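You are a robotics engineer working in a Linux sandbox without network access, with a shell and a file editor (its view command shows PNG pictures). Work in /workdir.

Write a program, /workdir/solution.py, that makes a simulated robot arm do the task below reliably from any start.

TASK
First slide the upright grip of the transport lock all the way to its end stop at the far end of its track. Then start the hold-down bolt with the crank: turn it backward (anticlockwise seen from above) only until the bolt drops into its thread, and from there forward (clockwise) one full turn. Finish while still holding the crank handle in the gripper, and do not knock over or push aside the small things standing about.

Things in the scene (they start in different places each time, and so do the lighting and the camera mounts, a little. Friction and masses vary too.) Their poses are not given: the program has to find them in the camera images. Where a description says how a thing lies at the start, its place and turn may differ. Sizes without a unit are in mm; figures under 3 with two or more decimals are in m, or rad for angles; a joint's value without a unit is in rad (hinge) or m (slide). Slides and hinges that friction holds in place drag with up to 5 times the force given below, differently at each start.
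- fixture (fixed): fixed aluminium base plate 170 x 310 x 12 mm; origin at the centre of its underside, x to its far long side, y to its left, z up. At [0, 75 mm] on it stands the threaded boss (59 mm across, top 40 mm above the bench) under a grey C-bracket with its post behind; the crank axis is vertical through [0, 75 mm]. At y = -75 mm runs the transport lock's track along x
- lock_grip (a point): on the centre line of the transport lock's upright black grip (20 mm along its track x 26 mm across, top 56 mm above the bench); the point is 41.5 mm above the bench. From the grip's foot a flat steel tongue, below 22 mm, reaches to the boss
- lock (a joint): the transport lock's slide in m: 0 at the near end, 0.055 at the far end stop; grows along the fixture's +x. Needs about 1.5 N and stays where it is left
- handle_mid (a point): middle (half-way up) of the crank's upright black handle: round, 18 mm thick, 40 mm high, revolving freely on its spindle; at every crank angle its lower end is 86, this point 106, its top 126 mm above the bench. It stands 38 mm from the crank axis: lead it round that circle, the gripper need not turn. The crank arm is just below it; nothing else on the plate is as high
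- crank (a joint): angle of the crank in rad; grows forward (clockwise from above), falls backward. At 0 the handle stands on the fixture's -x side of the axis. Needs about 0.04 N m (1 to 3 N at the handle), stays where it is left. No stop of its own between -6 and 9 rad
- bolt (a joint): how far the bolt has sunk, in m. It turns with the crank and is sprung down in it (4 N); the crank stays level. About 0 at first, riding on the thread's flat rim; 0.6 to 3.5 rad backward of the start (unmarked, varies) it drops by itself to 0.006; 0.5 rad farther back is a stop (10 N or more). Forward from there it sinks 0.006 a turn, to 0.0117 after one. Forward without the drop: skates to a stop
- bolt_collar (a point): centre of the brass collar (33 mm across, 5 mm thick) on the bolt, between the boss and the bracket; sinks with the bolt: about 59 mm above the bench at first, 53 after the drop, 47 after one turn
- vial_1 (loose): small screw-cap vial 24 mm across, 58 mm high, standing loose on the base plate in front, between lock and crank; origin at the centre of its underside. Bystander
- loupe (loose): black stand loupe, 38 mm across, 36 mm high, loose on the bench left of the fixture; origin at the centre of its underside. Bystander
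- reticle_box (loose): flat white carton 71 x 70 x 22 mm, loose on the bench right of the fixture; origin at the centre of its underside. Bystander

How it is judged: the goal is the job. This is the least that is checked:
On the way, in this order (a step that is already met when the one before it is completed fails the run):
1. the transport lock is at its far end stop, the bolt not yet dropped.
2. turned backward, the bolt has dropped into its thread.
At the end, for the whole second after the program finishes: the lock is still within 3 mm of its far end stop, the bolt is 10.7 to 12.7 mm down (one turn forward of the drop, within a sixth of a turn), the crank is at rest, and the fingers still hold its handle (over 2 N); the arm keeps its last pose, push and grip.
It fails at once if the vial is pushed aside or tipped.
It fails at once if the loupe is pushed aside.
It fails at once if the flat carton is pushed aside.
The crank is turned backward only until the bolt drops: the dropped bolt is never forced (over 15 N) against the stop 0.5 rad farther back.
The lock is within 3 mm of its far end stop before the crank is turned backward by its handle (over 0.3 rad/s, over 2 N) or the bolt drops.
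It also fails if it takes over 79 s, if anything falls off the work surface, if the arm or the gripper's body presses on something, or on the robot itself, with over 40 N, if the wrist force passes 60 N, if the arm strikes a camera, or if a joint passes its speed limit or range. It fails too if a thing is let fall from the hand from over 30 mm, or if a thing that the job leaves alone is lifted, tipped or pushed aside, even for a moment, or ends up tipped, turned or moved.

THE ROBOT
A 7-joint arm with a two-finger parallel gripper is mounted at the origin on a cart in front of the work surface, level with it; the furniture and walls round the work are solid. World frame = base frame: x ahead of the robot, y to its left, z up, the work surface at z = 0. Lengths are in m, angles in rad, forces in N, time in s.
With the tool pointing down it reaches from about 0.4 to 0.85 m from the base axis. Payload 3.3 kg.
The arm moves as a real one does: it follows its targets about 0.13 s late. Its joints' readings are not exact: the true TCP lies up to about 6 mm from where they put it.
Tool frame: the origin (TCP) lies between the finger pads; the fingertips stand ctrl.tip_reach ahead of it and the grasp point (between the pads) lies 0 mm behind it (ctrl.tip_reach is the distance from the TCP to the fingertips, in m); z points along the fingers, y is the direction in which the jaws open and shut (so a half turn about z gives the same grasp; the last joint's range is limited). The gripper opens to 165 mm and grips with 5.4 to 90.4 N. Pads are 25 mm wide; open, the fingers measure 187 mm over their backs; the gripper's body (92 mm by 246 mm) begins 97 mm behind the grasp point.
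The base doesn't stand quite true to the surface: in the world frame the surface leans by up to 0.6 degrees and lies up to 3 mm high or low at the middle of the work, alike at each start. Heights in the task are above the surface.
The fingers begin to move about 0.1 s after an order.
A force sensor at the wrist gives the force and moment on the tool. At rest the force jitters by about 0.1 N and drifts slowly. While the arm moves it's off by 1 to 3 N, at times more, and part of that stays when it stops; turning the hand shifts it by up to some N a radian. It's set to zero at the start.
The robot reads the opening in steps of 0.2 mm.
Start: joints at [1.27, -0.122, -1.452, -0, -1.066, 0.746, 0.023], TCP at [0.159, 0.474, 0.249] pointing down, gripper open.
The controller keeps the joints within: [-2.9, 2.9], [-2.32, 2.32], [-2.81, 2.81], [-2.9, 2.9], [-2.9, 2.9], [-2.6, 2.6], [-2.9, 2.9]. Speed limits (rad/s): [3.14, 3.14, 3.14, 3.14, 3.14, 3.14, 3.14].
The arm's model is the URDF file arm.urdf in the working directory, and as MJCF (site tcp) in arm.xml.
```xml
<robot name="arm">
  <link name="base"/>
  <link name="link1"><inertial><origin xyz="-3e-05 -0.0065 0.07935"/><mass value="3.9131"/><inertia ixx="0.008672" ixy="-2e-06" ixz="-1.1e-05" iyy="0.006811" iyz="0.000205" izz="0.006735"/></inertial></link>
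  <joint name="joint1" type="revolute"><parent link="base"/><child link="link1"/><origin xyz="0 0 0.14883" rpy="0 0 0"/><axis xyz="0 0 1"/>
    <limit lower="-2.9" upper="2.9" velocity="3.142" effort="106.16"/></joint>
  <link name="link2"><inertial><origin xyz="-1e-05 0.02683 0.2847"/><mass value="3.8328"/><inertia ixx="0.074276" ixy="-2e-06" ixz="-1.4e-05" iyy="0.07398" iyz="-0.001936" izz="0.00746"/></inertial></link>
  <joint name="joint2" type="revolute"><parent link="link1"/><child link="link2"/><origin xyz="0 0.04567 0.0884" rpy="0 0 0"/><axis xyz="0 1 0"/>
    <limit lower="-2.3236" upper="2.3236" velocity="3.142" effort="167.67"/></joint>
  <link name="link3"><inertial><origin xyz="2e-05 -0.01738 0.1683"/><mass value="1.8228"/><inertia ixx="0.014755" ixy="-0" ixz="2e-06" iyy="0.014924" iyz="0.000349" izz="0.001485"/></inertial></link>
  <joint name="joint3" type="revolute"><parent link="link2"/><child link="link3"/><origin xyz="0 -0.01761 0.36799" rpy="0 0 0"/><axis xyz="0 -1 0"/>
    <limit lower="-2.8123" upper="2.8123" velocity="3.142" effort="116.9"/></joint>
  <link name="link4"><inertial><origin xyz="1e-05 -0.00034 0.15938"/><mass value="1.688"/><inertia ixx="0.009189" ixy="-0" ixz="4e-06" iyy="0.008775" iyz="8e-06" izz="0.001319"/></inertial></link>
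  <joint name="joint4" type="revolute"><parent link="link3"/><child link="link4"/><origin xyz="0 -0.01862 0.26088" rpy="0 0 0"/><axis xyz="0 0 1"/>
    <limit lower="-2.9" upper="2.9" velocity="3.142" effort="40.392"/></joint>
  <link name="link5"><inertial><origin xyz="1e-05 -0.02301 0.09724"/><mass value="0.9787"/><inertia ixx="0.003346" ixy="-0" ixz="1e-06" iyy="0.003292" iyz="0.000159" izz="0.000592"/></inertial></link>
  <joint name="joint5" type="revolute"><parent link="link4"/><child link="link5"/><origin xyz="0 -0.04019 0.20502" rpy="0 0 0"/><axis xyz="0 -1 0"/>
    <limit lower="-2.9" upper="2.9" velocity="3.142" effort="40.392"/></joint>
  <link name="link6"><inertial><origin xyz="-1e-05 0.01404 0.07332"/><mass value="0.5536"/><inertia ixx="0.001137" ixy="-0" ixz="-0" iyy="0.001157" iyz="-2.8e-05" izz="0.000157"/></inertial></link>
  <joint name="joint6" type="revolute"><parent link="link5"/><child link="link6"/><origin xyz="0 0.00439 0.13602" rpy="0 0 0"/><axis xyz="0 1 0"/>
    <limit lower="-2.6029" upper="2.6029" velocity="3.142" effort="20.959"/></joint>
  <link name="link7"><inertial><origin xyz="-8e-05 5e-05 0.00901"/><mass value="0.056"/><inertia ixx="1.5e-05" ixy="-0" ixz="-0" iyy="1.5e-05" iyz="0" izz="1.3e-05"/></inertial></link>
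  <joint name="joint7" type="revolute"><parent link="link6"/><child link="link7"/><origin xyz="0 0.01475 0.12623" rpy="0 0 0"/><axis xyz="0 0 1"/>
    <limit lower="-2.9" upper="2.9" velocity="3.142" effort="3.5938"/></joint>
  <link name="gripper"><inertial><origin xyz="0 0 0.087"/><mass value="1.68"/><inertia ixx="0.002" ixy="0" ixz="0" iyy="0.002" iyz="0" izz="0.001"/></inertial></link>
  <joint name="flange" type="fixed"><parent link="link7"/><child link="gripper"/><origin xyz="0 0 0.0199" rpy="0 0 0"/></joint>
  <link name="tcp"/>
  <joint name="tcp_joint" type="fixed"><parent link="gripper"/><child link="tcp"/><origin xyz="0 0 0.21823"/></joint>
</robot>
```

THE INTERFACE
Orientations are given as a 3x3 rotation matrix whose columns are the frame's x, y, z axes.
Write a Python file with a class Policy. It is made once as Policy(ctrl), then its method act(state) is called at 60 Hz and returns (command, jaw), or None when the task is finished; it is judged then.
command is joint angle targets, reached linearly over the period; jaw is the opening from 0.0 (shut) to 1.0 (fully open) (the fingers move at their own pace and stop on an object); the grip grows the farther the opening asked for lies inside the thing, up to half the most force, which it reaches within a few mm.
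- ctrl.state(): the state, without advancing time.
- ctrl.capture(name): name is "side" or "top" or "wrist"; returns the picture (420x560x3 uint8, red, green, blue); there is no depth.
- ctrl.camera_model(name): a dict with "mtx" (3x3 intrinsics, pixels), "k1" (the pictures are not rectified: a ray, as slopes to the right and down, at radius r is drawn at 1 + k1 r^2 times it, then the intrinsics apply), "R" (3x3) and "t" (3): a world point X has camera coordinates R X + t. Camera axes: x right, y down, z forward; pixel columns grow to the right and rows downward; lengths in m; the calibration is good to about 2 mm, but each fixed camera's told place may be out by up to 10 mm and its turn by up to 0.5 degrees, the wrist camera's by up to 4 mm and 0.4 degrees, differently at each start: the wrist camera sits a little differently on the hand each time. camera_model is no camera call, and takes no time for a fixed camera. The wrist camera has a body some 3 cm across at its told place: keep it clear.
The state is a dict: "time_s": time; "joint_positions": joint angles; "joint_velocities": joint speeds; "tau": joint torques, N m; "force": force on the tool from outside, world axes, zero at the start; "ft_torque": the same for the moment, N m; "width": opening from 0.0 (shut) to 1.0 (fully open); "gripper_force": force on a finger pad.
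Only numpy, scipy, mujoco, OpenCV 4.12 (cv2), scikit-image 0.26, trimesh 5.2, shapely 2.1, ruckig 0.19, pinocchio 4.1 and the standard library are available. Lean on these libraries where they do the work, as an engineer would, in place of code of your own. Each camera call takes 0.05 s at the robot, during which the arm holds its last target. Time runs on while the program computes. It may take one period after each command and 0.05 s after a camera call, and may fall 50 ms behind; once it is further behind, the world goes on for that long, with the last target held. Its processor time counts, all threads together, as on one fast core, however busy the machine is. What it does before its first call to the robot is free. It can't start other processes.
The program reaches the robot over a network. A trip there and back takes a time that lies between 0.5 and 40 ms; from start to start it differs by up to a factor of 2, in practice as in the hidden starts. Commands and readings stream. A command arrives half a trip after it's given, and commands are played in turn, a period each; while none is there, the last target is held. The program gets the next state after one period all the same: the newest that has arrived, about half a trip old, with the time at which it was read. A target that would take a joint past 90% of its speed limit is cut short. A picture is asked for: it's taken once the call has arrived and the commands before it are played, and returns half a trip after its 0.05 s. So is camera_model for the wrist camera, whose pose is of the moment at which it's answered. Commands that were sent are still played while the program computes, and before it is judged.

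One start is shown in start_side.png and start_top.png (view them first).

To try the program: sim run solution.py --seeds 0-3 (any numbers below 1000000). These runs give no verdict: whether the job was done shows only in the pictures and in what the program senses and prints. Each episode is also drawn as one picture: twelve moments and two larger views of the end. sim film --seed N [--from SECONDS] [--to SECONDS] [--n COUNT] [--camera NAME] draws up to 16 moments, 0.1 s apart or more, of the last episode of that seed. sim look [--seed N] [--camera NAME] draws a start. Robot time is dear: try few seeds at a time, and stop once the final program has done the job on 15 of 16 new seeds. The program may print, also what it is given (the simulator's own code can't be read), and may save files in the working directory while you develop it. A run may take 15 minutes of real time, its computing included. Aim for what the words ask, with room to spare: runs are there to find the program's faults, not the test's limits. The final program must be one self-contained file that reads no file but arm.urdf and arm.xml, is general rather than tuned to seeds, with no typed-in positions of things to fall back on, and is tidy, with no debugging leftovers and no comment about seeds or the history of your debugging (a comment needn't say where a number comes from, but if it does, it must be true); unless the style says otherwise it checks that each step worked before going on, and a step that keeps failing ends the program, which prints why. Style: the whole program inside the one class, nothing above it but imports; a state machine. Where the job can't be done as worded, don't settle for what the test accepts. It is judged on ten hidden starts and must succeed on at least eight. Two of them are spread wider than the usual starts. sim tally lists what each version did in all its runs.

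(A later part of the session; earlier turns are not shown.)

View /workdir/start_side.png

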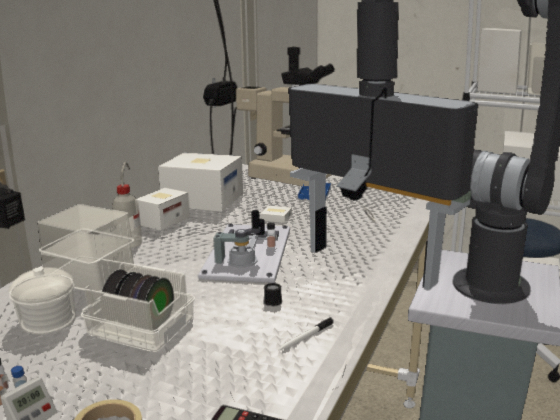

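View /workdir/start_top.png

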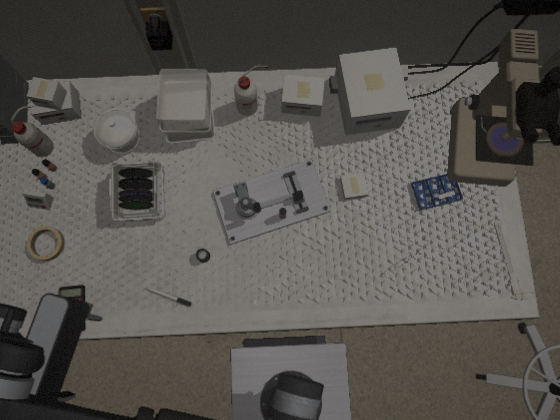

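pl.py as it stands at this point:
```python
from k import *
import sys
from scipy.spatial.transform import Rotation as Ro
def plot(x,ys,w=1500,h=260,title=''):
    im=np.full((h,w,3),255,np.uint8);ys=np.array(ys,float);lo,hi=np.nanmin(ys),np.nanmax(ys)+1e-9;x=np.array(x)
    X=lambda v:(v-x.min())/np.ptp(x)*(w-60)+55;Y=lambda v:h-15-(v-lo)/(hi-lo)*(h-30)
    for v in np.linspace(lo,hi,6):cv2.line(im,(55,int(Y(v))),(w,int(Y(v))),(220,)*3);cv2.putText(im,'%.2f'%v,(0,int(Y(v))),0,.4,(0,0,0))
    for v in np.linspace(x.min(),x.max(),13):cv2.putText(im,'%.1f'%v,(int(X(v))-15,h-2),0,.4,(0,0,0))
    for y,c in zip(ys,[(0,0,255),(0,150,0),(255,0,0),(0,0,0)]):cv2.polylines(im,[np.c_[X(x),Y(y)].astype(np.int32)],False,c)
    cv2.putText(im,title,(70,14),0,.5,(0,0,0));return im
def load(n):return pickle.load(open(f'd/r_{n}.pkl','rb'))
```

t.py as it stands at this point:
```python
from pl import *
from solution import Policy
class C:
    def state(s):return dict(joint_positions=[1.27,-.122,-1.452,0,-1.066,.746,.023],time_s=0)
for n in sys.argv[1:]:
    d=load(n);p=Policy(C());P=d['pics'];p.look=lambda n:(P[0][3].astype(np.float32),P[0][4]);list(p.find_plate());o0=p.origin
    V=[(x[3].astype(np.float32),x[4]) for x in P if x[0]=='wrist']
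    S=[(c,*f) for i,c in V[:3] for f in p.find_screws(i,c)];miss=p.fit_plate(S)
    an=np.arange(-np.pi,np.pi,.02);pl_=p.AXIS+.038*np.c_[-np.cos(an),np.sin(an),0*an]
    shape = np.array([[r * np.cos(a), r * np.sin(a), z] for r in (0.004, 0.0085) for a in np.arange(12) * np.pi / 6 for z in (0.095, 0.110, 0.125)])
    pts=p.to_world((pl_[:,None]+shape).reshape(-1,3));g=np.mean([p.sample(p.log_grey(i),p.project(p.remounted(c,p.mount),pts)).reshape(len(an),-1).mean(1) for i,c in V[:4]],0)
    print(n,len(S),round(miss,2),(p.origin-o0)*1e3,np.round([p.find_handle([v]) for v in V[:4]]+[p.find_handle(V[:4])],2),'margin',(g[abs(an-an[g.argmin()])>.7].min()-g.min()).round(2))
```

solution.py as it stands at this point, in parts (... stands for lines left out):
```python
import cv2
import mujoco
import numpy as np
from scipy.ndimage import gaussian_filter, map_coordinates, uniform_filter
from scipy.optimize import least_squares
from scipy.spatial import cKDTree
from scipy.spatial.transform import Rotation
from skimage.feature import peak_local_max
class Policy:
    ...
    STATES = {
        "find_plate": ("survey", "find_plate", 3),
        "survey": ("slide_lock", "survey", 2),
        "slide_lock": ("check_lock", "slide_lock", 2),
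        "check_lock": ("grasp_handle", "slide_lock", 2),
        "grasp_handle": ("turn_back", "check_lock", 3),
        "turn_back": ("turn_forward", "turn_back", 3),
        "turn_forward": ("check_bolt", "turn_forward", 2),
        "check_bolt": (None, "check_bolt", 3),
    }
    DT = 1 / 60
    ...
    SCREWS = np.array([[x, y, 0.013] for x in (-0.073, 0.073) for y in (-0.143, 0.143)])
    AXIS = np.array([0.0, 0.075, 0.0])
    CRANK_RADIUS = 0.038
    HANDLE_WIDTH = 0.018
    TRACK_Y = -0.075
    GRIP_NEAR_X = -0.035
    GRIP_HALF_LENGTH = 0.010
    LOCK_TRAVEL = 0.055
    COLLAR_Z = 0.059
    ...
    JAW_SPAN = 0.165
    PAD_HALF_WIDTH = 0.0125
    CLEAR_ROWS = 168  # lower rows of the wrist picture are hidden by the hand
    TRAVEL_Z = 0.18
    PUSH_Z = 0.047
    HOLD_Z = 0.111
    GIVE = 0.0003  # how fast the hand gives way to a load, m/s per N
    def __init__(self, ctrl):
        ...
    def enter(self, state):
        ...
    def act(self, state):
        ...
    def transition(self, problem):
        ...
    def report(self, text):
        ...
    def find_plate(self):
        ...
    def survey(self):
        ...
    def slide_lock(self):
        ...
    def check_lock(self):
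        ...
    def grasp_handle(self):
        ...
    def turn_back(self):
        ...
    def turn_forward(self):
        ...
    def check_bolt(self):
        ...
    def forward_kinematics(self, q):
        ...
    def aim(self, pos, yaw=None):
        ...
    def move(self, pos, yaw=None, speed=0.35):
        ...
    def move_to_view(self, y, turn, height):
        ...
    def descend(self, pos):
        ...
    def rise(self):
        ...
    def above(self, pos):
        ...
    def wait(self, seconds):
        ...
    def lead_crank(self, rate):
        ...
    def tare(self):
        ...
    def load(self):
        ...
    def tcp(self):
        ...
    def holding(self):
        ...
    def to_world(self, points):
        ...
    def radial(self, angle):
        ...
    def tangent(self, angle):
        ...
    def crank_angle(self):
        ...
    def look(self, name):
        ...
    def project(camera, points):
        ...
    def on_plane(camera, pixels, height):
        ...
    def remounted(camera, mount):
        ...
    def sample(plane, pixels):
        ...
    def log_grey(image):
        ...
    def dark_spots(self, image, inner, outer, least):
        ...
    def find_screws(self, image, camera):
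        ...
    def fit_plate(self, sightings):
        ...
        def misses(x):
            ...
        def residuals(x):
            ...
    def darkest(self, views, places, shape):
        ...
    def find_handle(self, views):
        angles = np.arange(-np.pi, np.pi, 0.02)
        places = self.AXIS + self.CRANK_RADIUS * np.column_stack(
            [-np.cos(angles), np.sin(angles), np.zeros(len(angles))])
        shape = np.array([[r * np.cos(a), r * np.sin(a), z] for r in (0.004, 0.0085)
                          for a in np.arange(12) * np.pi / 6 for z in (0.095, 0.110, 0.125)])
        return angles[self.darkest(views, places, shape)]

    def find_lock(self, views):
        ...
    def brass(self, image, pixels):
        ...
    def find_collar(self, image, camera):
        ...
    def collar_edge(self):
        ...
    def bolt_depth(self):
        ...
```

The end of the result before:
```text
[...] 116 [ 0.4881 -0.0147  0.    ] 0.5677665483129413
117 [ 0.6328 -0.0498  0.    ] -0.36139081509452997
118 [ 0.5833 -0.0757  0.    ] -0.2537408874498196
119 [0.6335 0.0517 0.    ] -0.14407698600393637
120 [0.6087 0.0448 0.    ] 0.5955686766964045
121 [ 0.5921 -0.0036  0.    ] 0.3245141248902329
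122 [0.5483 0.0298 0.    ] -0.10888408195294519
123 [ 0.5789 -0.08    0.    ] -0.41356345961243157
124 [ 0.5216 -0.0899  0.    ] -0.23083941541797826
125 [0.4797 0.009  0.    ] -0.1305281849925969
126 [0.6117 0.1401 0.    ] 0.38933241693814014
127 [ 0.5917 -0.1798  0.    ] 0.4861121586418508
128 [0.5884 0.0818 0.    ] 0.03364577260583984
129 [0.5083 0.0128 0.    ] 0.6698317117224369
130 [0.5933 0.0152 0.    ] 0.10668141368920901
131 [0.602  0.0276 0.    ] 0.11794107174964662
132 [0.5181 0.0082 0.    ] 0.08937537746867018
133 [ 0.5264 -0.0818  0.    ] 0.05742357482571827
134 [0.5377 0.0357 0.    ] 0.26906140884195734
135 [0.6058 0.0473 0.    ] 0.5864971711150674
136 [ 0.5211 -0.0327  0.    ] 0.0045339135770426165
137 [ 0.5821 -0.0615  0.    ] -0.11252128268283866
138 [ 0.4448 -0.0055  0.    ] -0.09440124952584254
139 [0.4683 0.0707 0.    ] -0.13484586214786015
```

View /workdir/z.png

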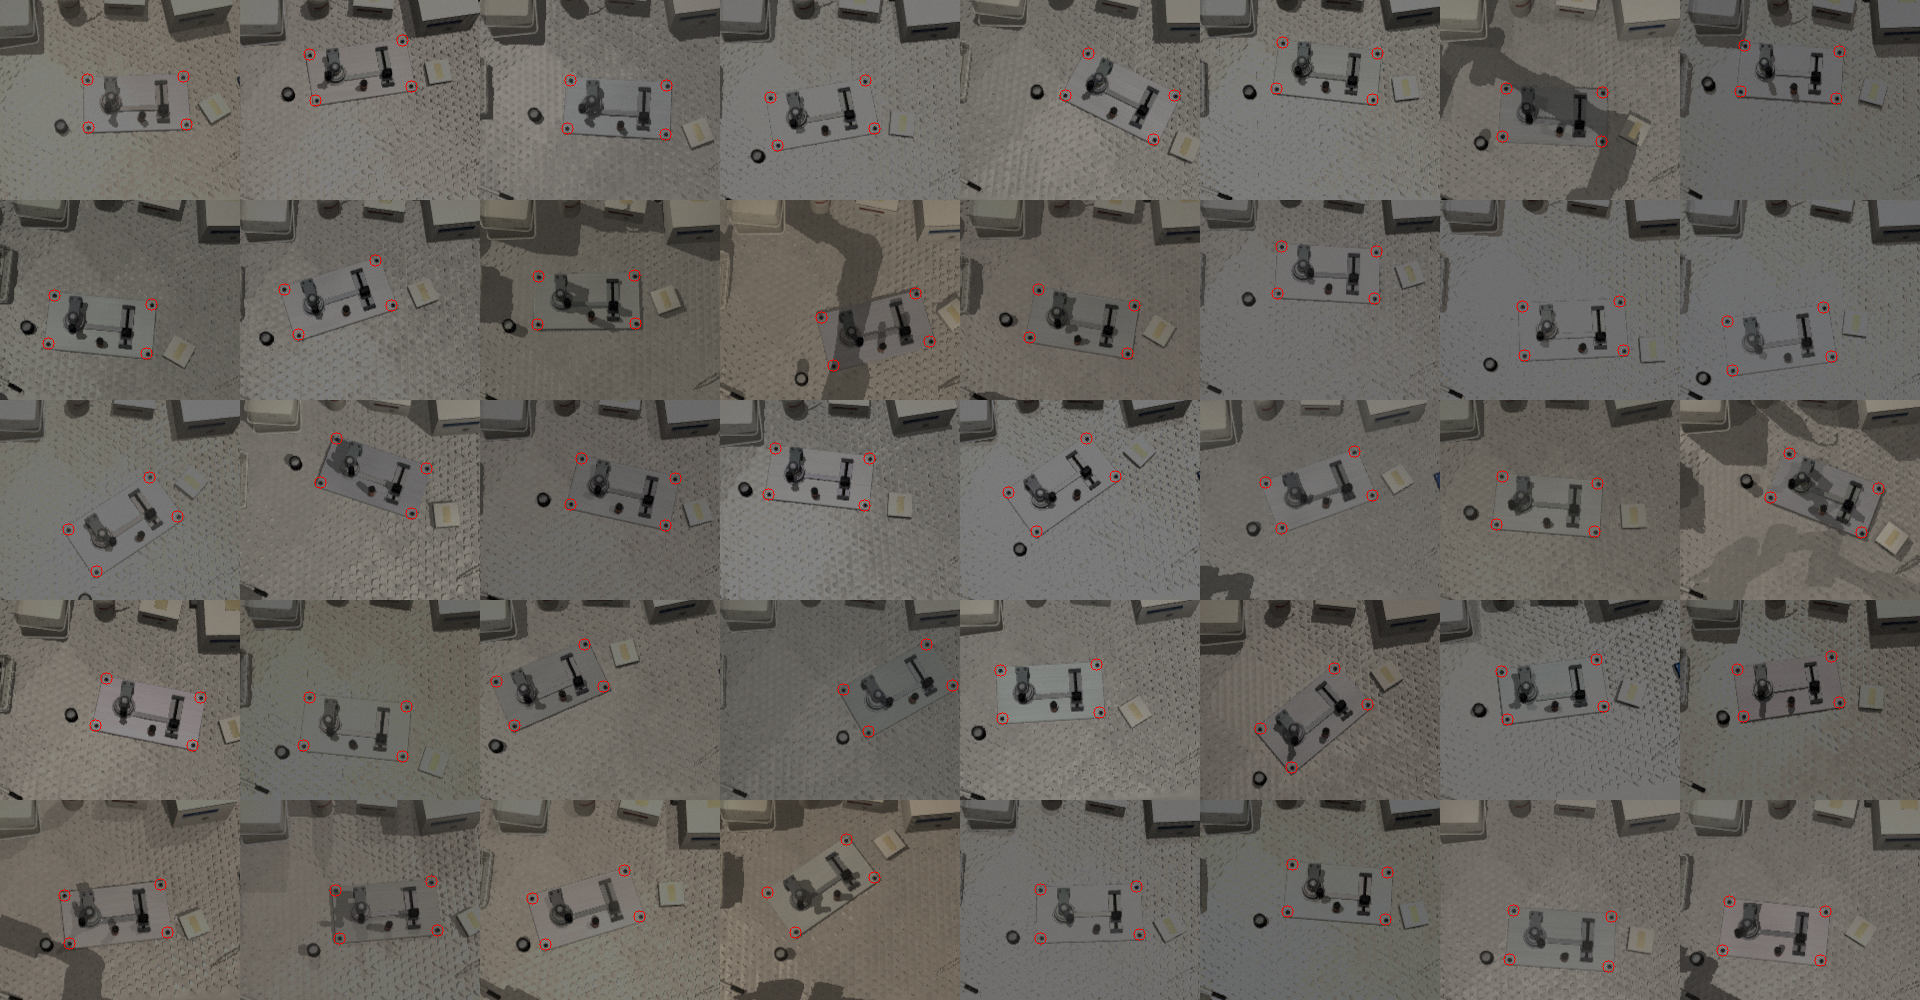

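```bash
cd /workdir; cat > ov.py <<'E'
from pl import *
from solution import Policy
class C:
    def state(s):return dict(joint_positions=[1.27,-.122,-1.452,0,-1.066,.746,.023],time_s=0)
rows=[]
for n in sys.argv[1:]:
    d=load(n);p=Policy(C());p.origin,p.heading,p.mount=d['o'],d['a'],d['mount']
    V=[(x[3].astype(np.float32),x[4]) for x in d['pics'] if x[0]=='wrist'][:4];a=p.find_handle(V);T=[]
    for im,c in V:
        c=p.remounted(c,p.mount);h=p.AXIS+.038*np.array([-np.cos(a),np.sin(a),0]);u0=(p.project(c,p.to_world(h+[0,0,.1]))-35).astype(int).clip(0)
        z=cv2.resize(im[u0[1]:u0[1]+70,u0[0]:u0[0]+70].astype(np.uint8),None,fx=6,fy=6,interpolation=cv2.INTER_CUBIC)
        for ctr,zz in((h,.086),(h,.126),(p.AXIS,.086)):
            t=np.linspace(0,6.3,30);u=(p.project(c,p.to_world(ctr+np.c_[.009*np.cos(t),.009*np.sin(t),zz+0*t]))-u0+.5)*6
            cv2.polylines(z,[u.astype(np.int32)],False,(255,0,0))
        T.append(z)
    rows.append(np.hstack(T))
cv2.imwrite('z.png',np.vstack(rows)[...,::-1])
E
python ov.py 5272 6308
```

View /workdir/z.png

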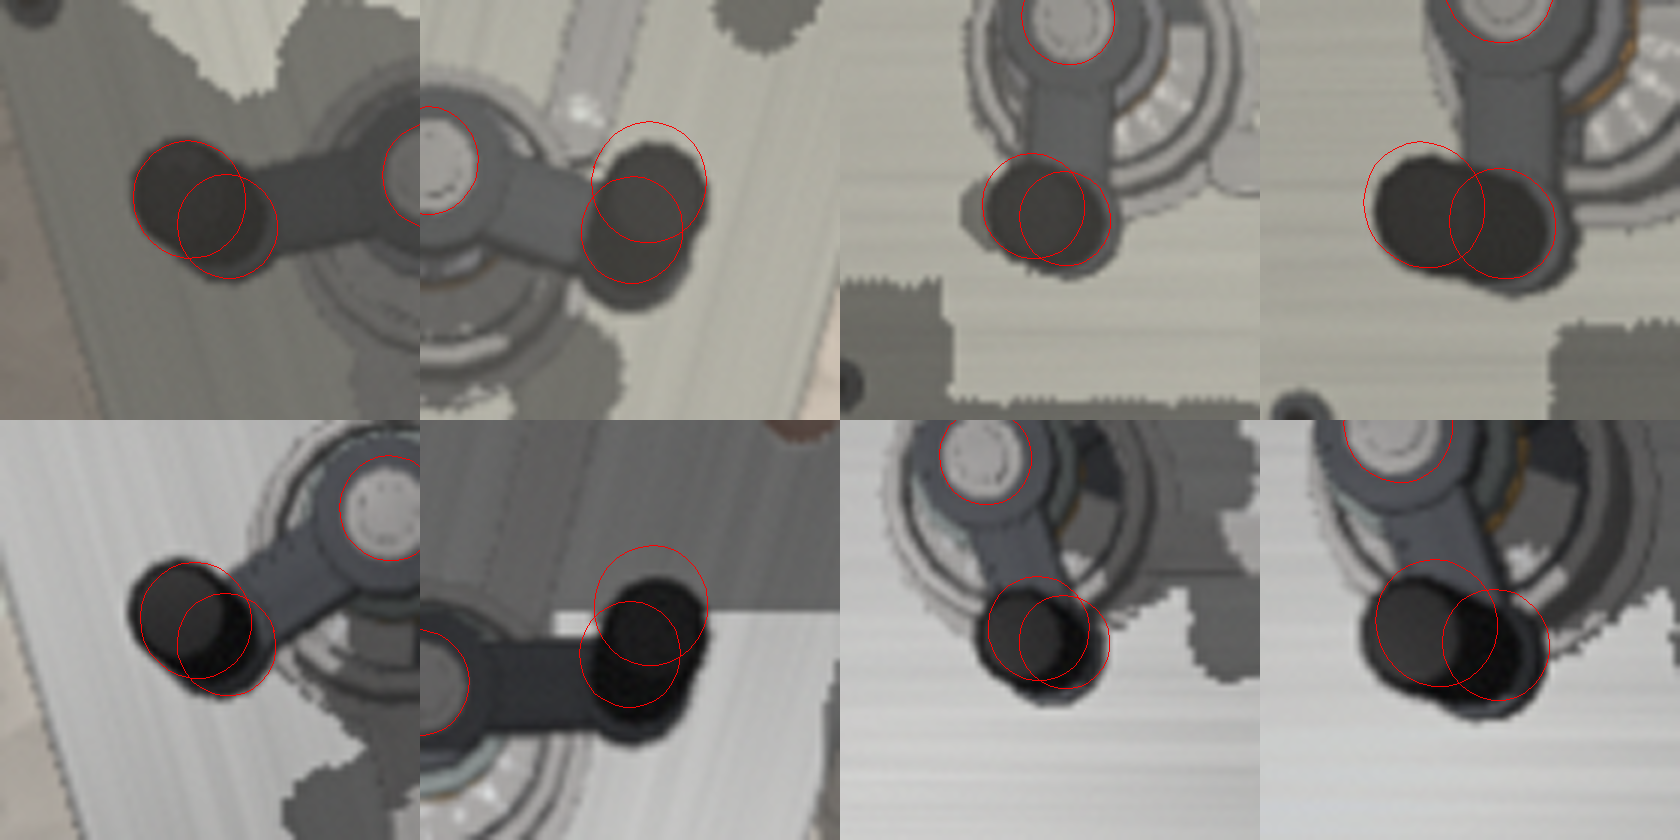

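```bash
cd /workdir; sed -i 's/for z in (0.095, 0.110, 0.125)\])/for z in (0.082, 0.104, 0.126)])/' solution.py; python t.py 5272 6308 6049; cat solution.py hook.py > dev.py; sim run dev.py --seeds 111,127,138,123
```

```text
5272 8 0.45 [ 13.9205 -14.5349   2.1543] [ 0.04  0.14  0.04 -0.02  0.02] margin 0.59
6308 8 0.36 [-4.6824 -5.4863  0.0537] [-0.42 -0.26 -0.36 -0.36 -0.36] margin 0.79
6049 8 0.35 [ 0.0514 -2.0599  1.2704] [-0.    0.12 -0.   -0.  ] margin 0.92
seed 111: ran (50.89 s, 0.05 s of it while the program computed)
  peaks (forces smoothed over 0.04 s; joint_speed as a share of its limit): {'wrist_N': 21.63, 'joint_speed': 0.66}
  printed:
     10.7 s survey: fixture at (0.496, -0.096) m, turned 0.31 rad, fit 0.54 pixels
     20.1 s slide_lock: stop felt -1.0 mm from where it was expected
     21.4 s check_lock: lock at 54.0 mm, crank at -0.40 rad
     36.8 s turn_back: bolt dropped 5.9 mm at -2.83 rad
     49.2 s check_bolt: done: 1.00 turns from the drop, bolt seen 11.8 mm down, handle held with 45 N
    mount [-0.0007  0.0004 -0.0005  0.002   0.0007  0.0028]
    file 4961
seed 127: ran (50.41 s, 0.1 s of it while the program computed)
  peaks (forces smoothed over 0.04 s; joint_speed as a share of its limit): {'wrist_N': 19.88, 'joint_speed': 0.62}
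  printed:
     11.3 s survey: fixture at (0.587, -0.173) m, turned 0.50 rad, fit 0.31 pixels
     20.8 s slide_lock: stop felt +1.1 mm from where it was expected
     22.1 s check_lock: lock at 54.0 mm, crank at -0.32 rad
     36.5 s turn_back: bolt dropped 5.8 mm at -2.64 rad
     48.8 s check_bolt: done: 1.00 turns from the drop, bolt seen 11.9 mm down, handle held with 45 N
    mount [-0.0024 -0.0008  0.      0.001  -0.0008 -0.0002]
    file 5867
seed 138: ran (45.52 s, 0.05 s of it while the program computed)
  peaks (forces smoothed over 0.04 s; joint_speed as a share of its limit): {'wrist_N': 22.29, 'joint_speed': 0.59}
  printed:
     10.1 s survey: fixture at (0.463, -0.016) m, turned -0.11 rad, fit 0.53 pixels
     19.4 s slide_lock: stop felt -0.7 mm from where it was expected
     20.7 s check_lock: lock at 55.0 mm, crank at -0.62 rad
     31.5 s turn_back: bolt dropped 5.7 mm at -1.90 rad
     43.9 s check_bolt: done: 1.00 turns from the drop, bolt seen 11.8 mm down, handle held with 45 N
    mount [-0.0016 -0.0009 -0.0007  0.0049 -0.0107  0.0039]
    file 4626
seed 123: ran (52.53 s, 0.07 s of it while the program computed)
  peaks (forces smoothed over 0.04 s; joint_speed as a share of its limit): {'wrist_N': 21.37, 'joint_speed': 0.54}
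  printed:
     10.5 s survey: fixture at (0.570, -0.091) m, turned -0.41 rad, fit 0.34 pixels
     19.9 s slide_lock: stop felt -0.6 mm from where it was expected
     21.1 s check_lock: lock at 54.5 mm, crank at 0.40 rad
     37.5 s turn_back: bolt dropped 5.8 mm at -2.05 rad
     50.9 s check_bolt: done: 1.00 turns from the drop, bolt seen 11.5 mm down, handle held with 45 N
    mount [ 0.0009  0.     -0.0005  0.0029 -0.003   0.0033]
    file 5698
seed 111 drawn, picture: /workdir/pics/film_13_111.png
seed 123 drawn, picture: /workdir/pics/film_13_123.png
seed 127 drawn, picture: /workdir/pics/film_13_127.png
seed 138 drawn, picture: /workdir/pics/film_13_138.png
4 run
```

```bash
cd /workdir; python an.py 4961 5867 4626 5698; python t.py 4961 5867 4626 5698; python -c "
import cv2,numpy as np
I=[cv2.imread(f'a_{n}.png') for n in (4961,5867,4626,5698)]
cv2.imwrite('z.png',np.vstack([np.hstack([i[260:520],cv2.resize(i[1040:,1000:],(520,260))]) for i in I]))"
```

View /workdir/z.png

View /workdir/pics/film_13_138.png

```text
circle [-1.4842  1.2978 38.1532]
[ 0.  -0.3 -0.3 -0.3 -0.3 -0.3  0.  -0.3 -0.2 -0.2 -0.4 -0.2 -0.3 -0.2 -0.2 -0.5 -0.5 -0.3 -0.3 -0.3 -0.2 -0.3 -0.5 -0.2 -0.3 -0.1 -0.1 -0.4 -0.4 -0.5 -0.3
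 -0.2  0.   0.2  0.7  5.6  5.5 11.4 11.5 11.5]
circle [-1.2013  1.7872 38.1443]
[ 0.  -0.1  0.   0.   0.1  0.   0.  -0.1 -0.   0.1  0.1  0.1 -0.   0.   0.  -0.1  0.1  0.1 -0.1  0.1  0.   0.2 -0.   0.   0.1 -0.   0.1 -0.   0.1  0.   0.1
  0.2  0.6  5.8  5.7 11.9 11.8 11.9]
circle [ 0.7793 -0.4473 38.166 ]
[ 0.  -0.2 -0.  -0.3  0.1 -0.1 -0.1 -0.1 -0.  -0.  -0.   0.3  0.   0.  -0.   0.   0.1 -0.   0.2  0.5  5.6  5.7 11.9 11.7 11.6]
circle [-0.5833 -0.4807 38.0573]
[ 0.  -0.1  0.  -0.1 -0.1  0.3  0.2  0.3  0.2  0.2  0.2  0.2  0.1  0.2  0.1  0.2  0.2  0.3  0.1  0.2  0.2  0.1  0.2  0.2  0.3  0.2  0.2  0.   0.1  0.2  0.1
  0.3  0.2  0.3  0.1  0.1  0.4  0.6  0.9  5.8  5.9 11.5 11.4 11.5]
4961 8 0.54 [5.8679 6.8003 1.5068] [-0.4  -0.28 -0.4  -0.42 -0.4 ] margin 0.6
5867 8 0.31 [-1.2347 -9.473  -0.5145] [-0.38 -0.26 -0.42 -0.38 -0.32] margin 1.0
4626 8 0.53 [3.8367 3.2035 1.1722] [-0.64 -0.52 -0.62 -0.64 -0.62] margin 1.09
5698 8 0.34 [ -2.3493 -14.4996   1.2439] [0.38 0.48 0.4  0.4  0.4 ] margin 0.99
```

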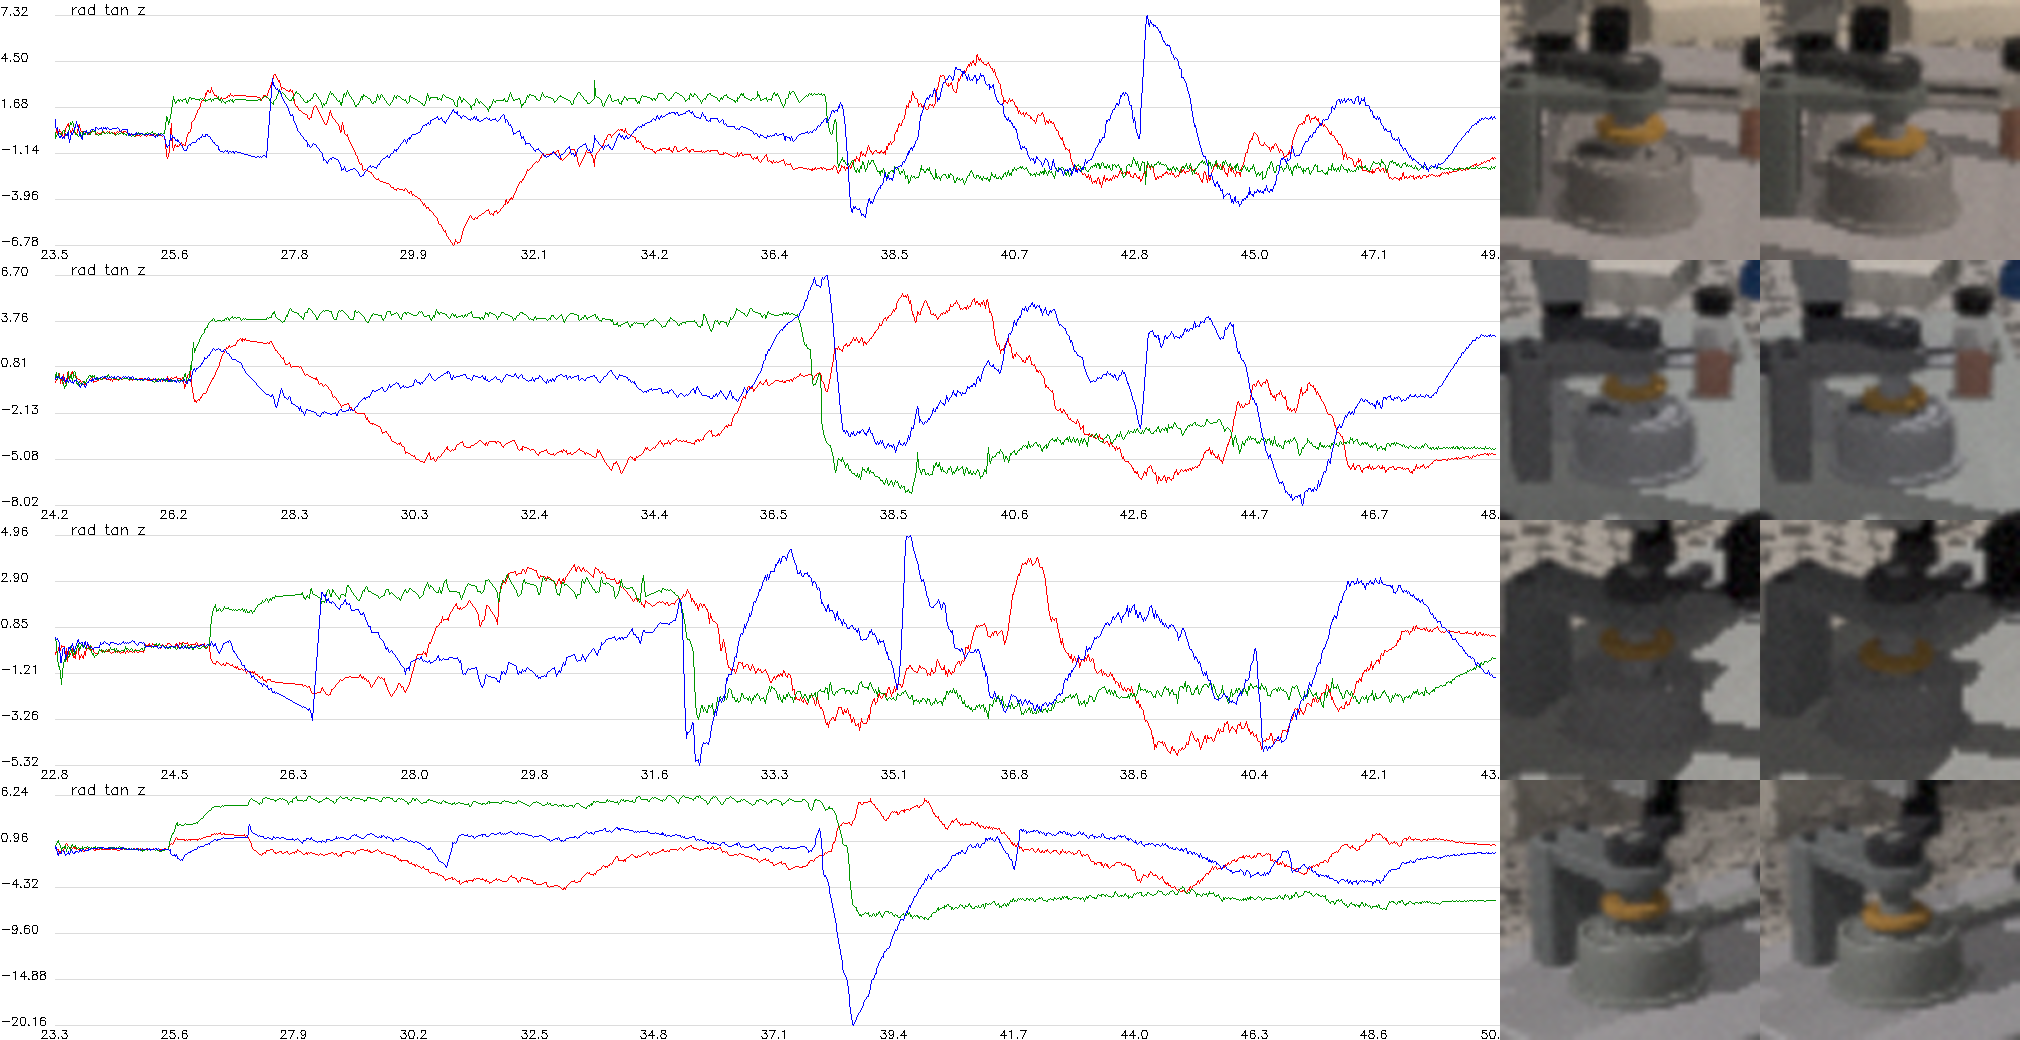

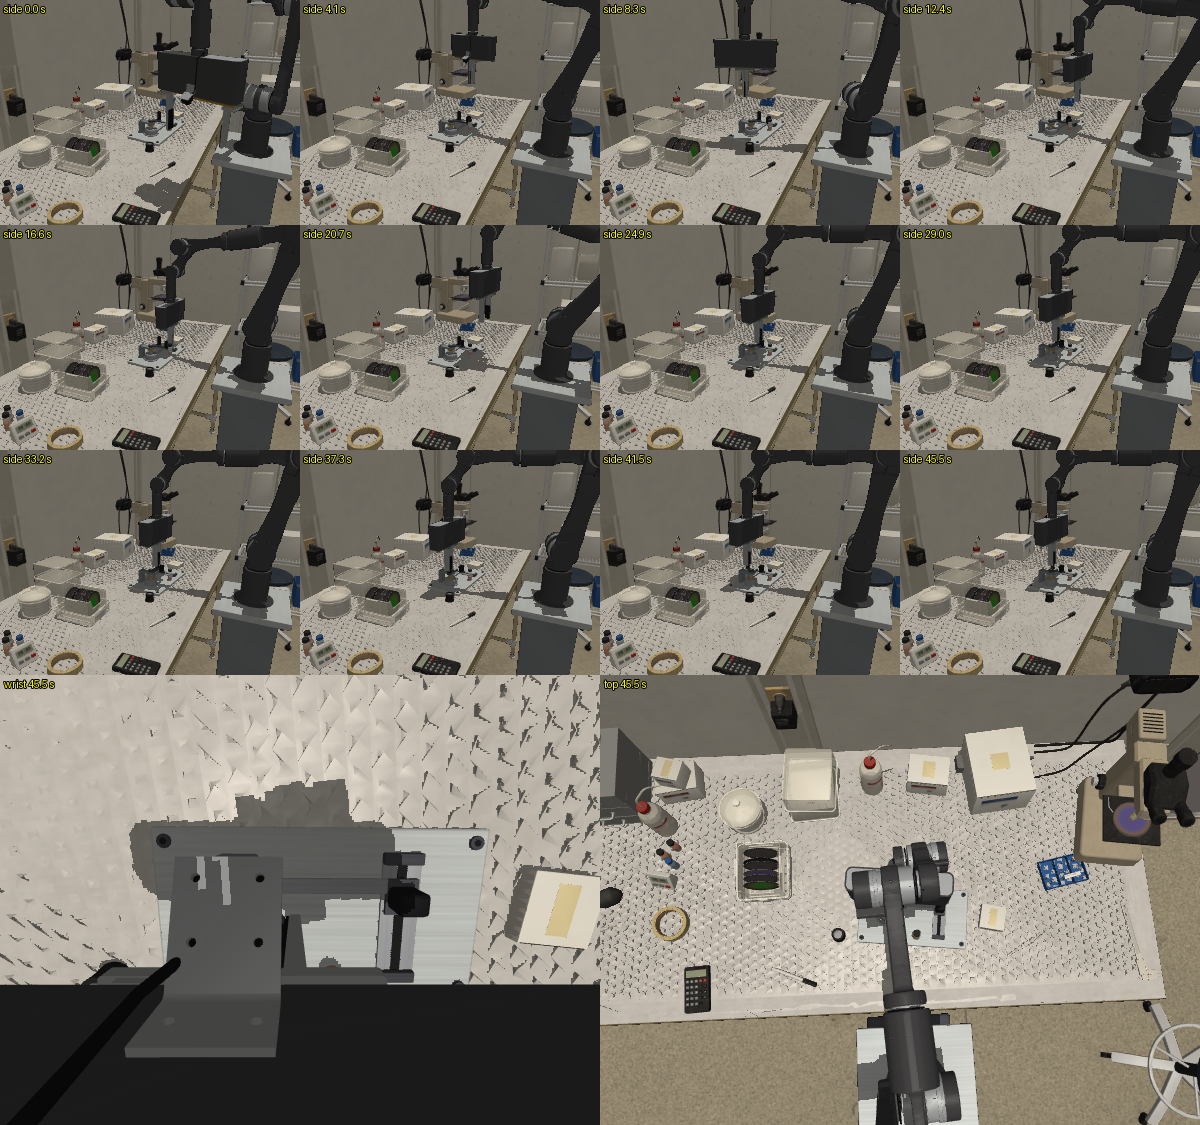

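```bash
cd /workdir; cat > e.py <<'E'
from pl import *
ims=[]
for n in sys.argv[1:]:
    d=load(n);R=Ro.from_euler('z',d['a']).inv();T=d['log'][-1][1]['time_s']
    L=[l for l in d['log'] if l[1]['time_s']>T-3.5]
    t=[l[1]['time_s'] for l in L];P=np.array([fk(l[1]['joint_positions'])[0] for l in L]);Q=R.apply(P-d['o'])-[0,.075,0];th=np.unwrap(np.arctan2(Q[:,1],-Q[:,0]))
    F=np.array([l[1]['force']-l[5] for l in L]);b=th-d['a'];r=np.c_[-np.cos(b),np.sin(b),0*b];tt=np.c_[np.sin(b),np.cos(b),0*b]
    ims.append(np.hstack([plot(t,[(th-th[-1]).clip(-.06,1)*1e3],750),plot(t,[(F*r).sum(1),(F*tt).sum(1),F[:,2]],750)]))
cv2.imwrite('z.png',np.vstack(ims))
E
python e.py 4961 5867 4626 5698
```

View /workdir/z.png

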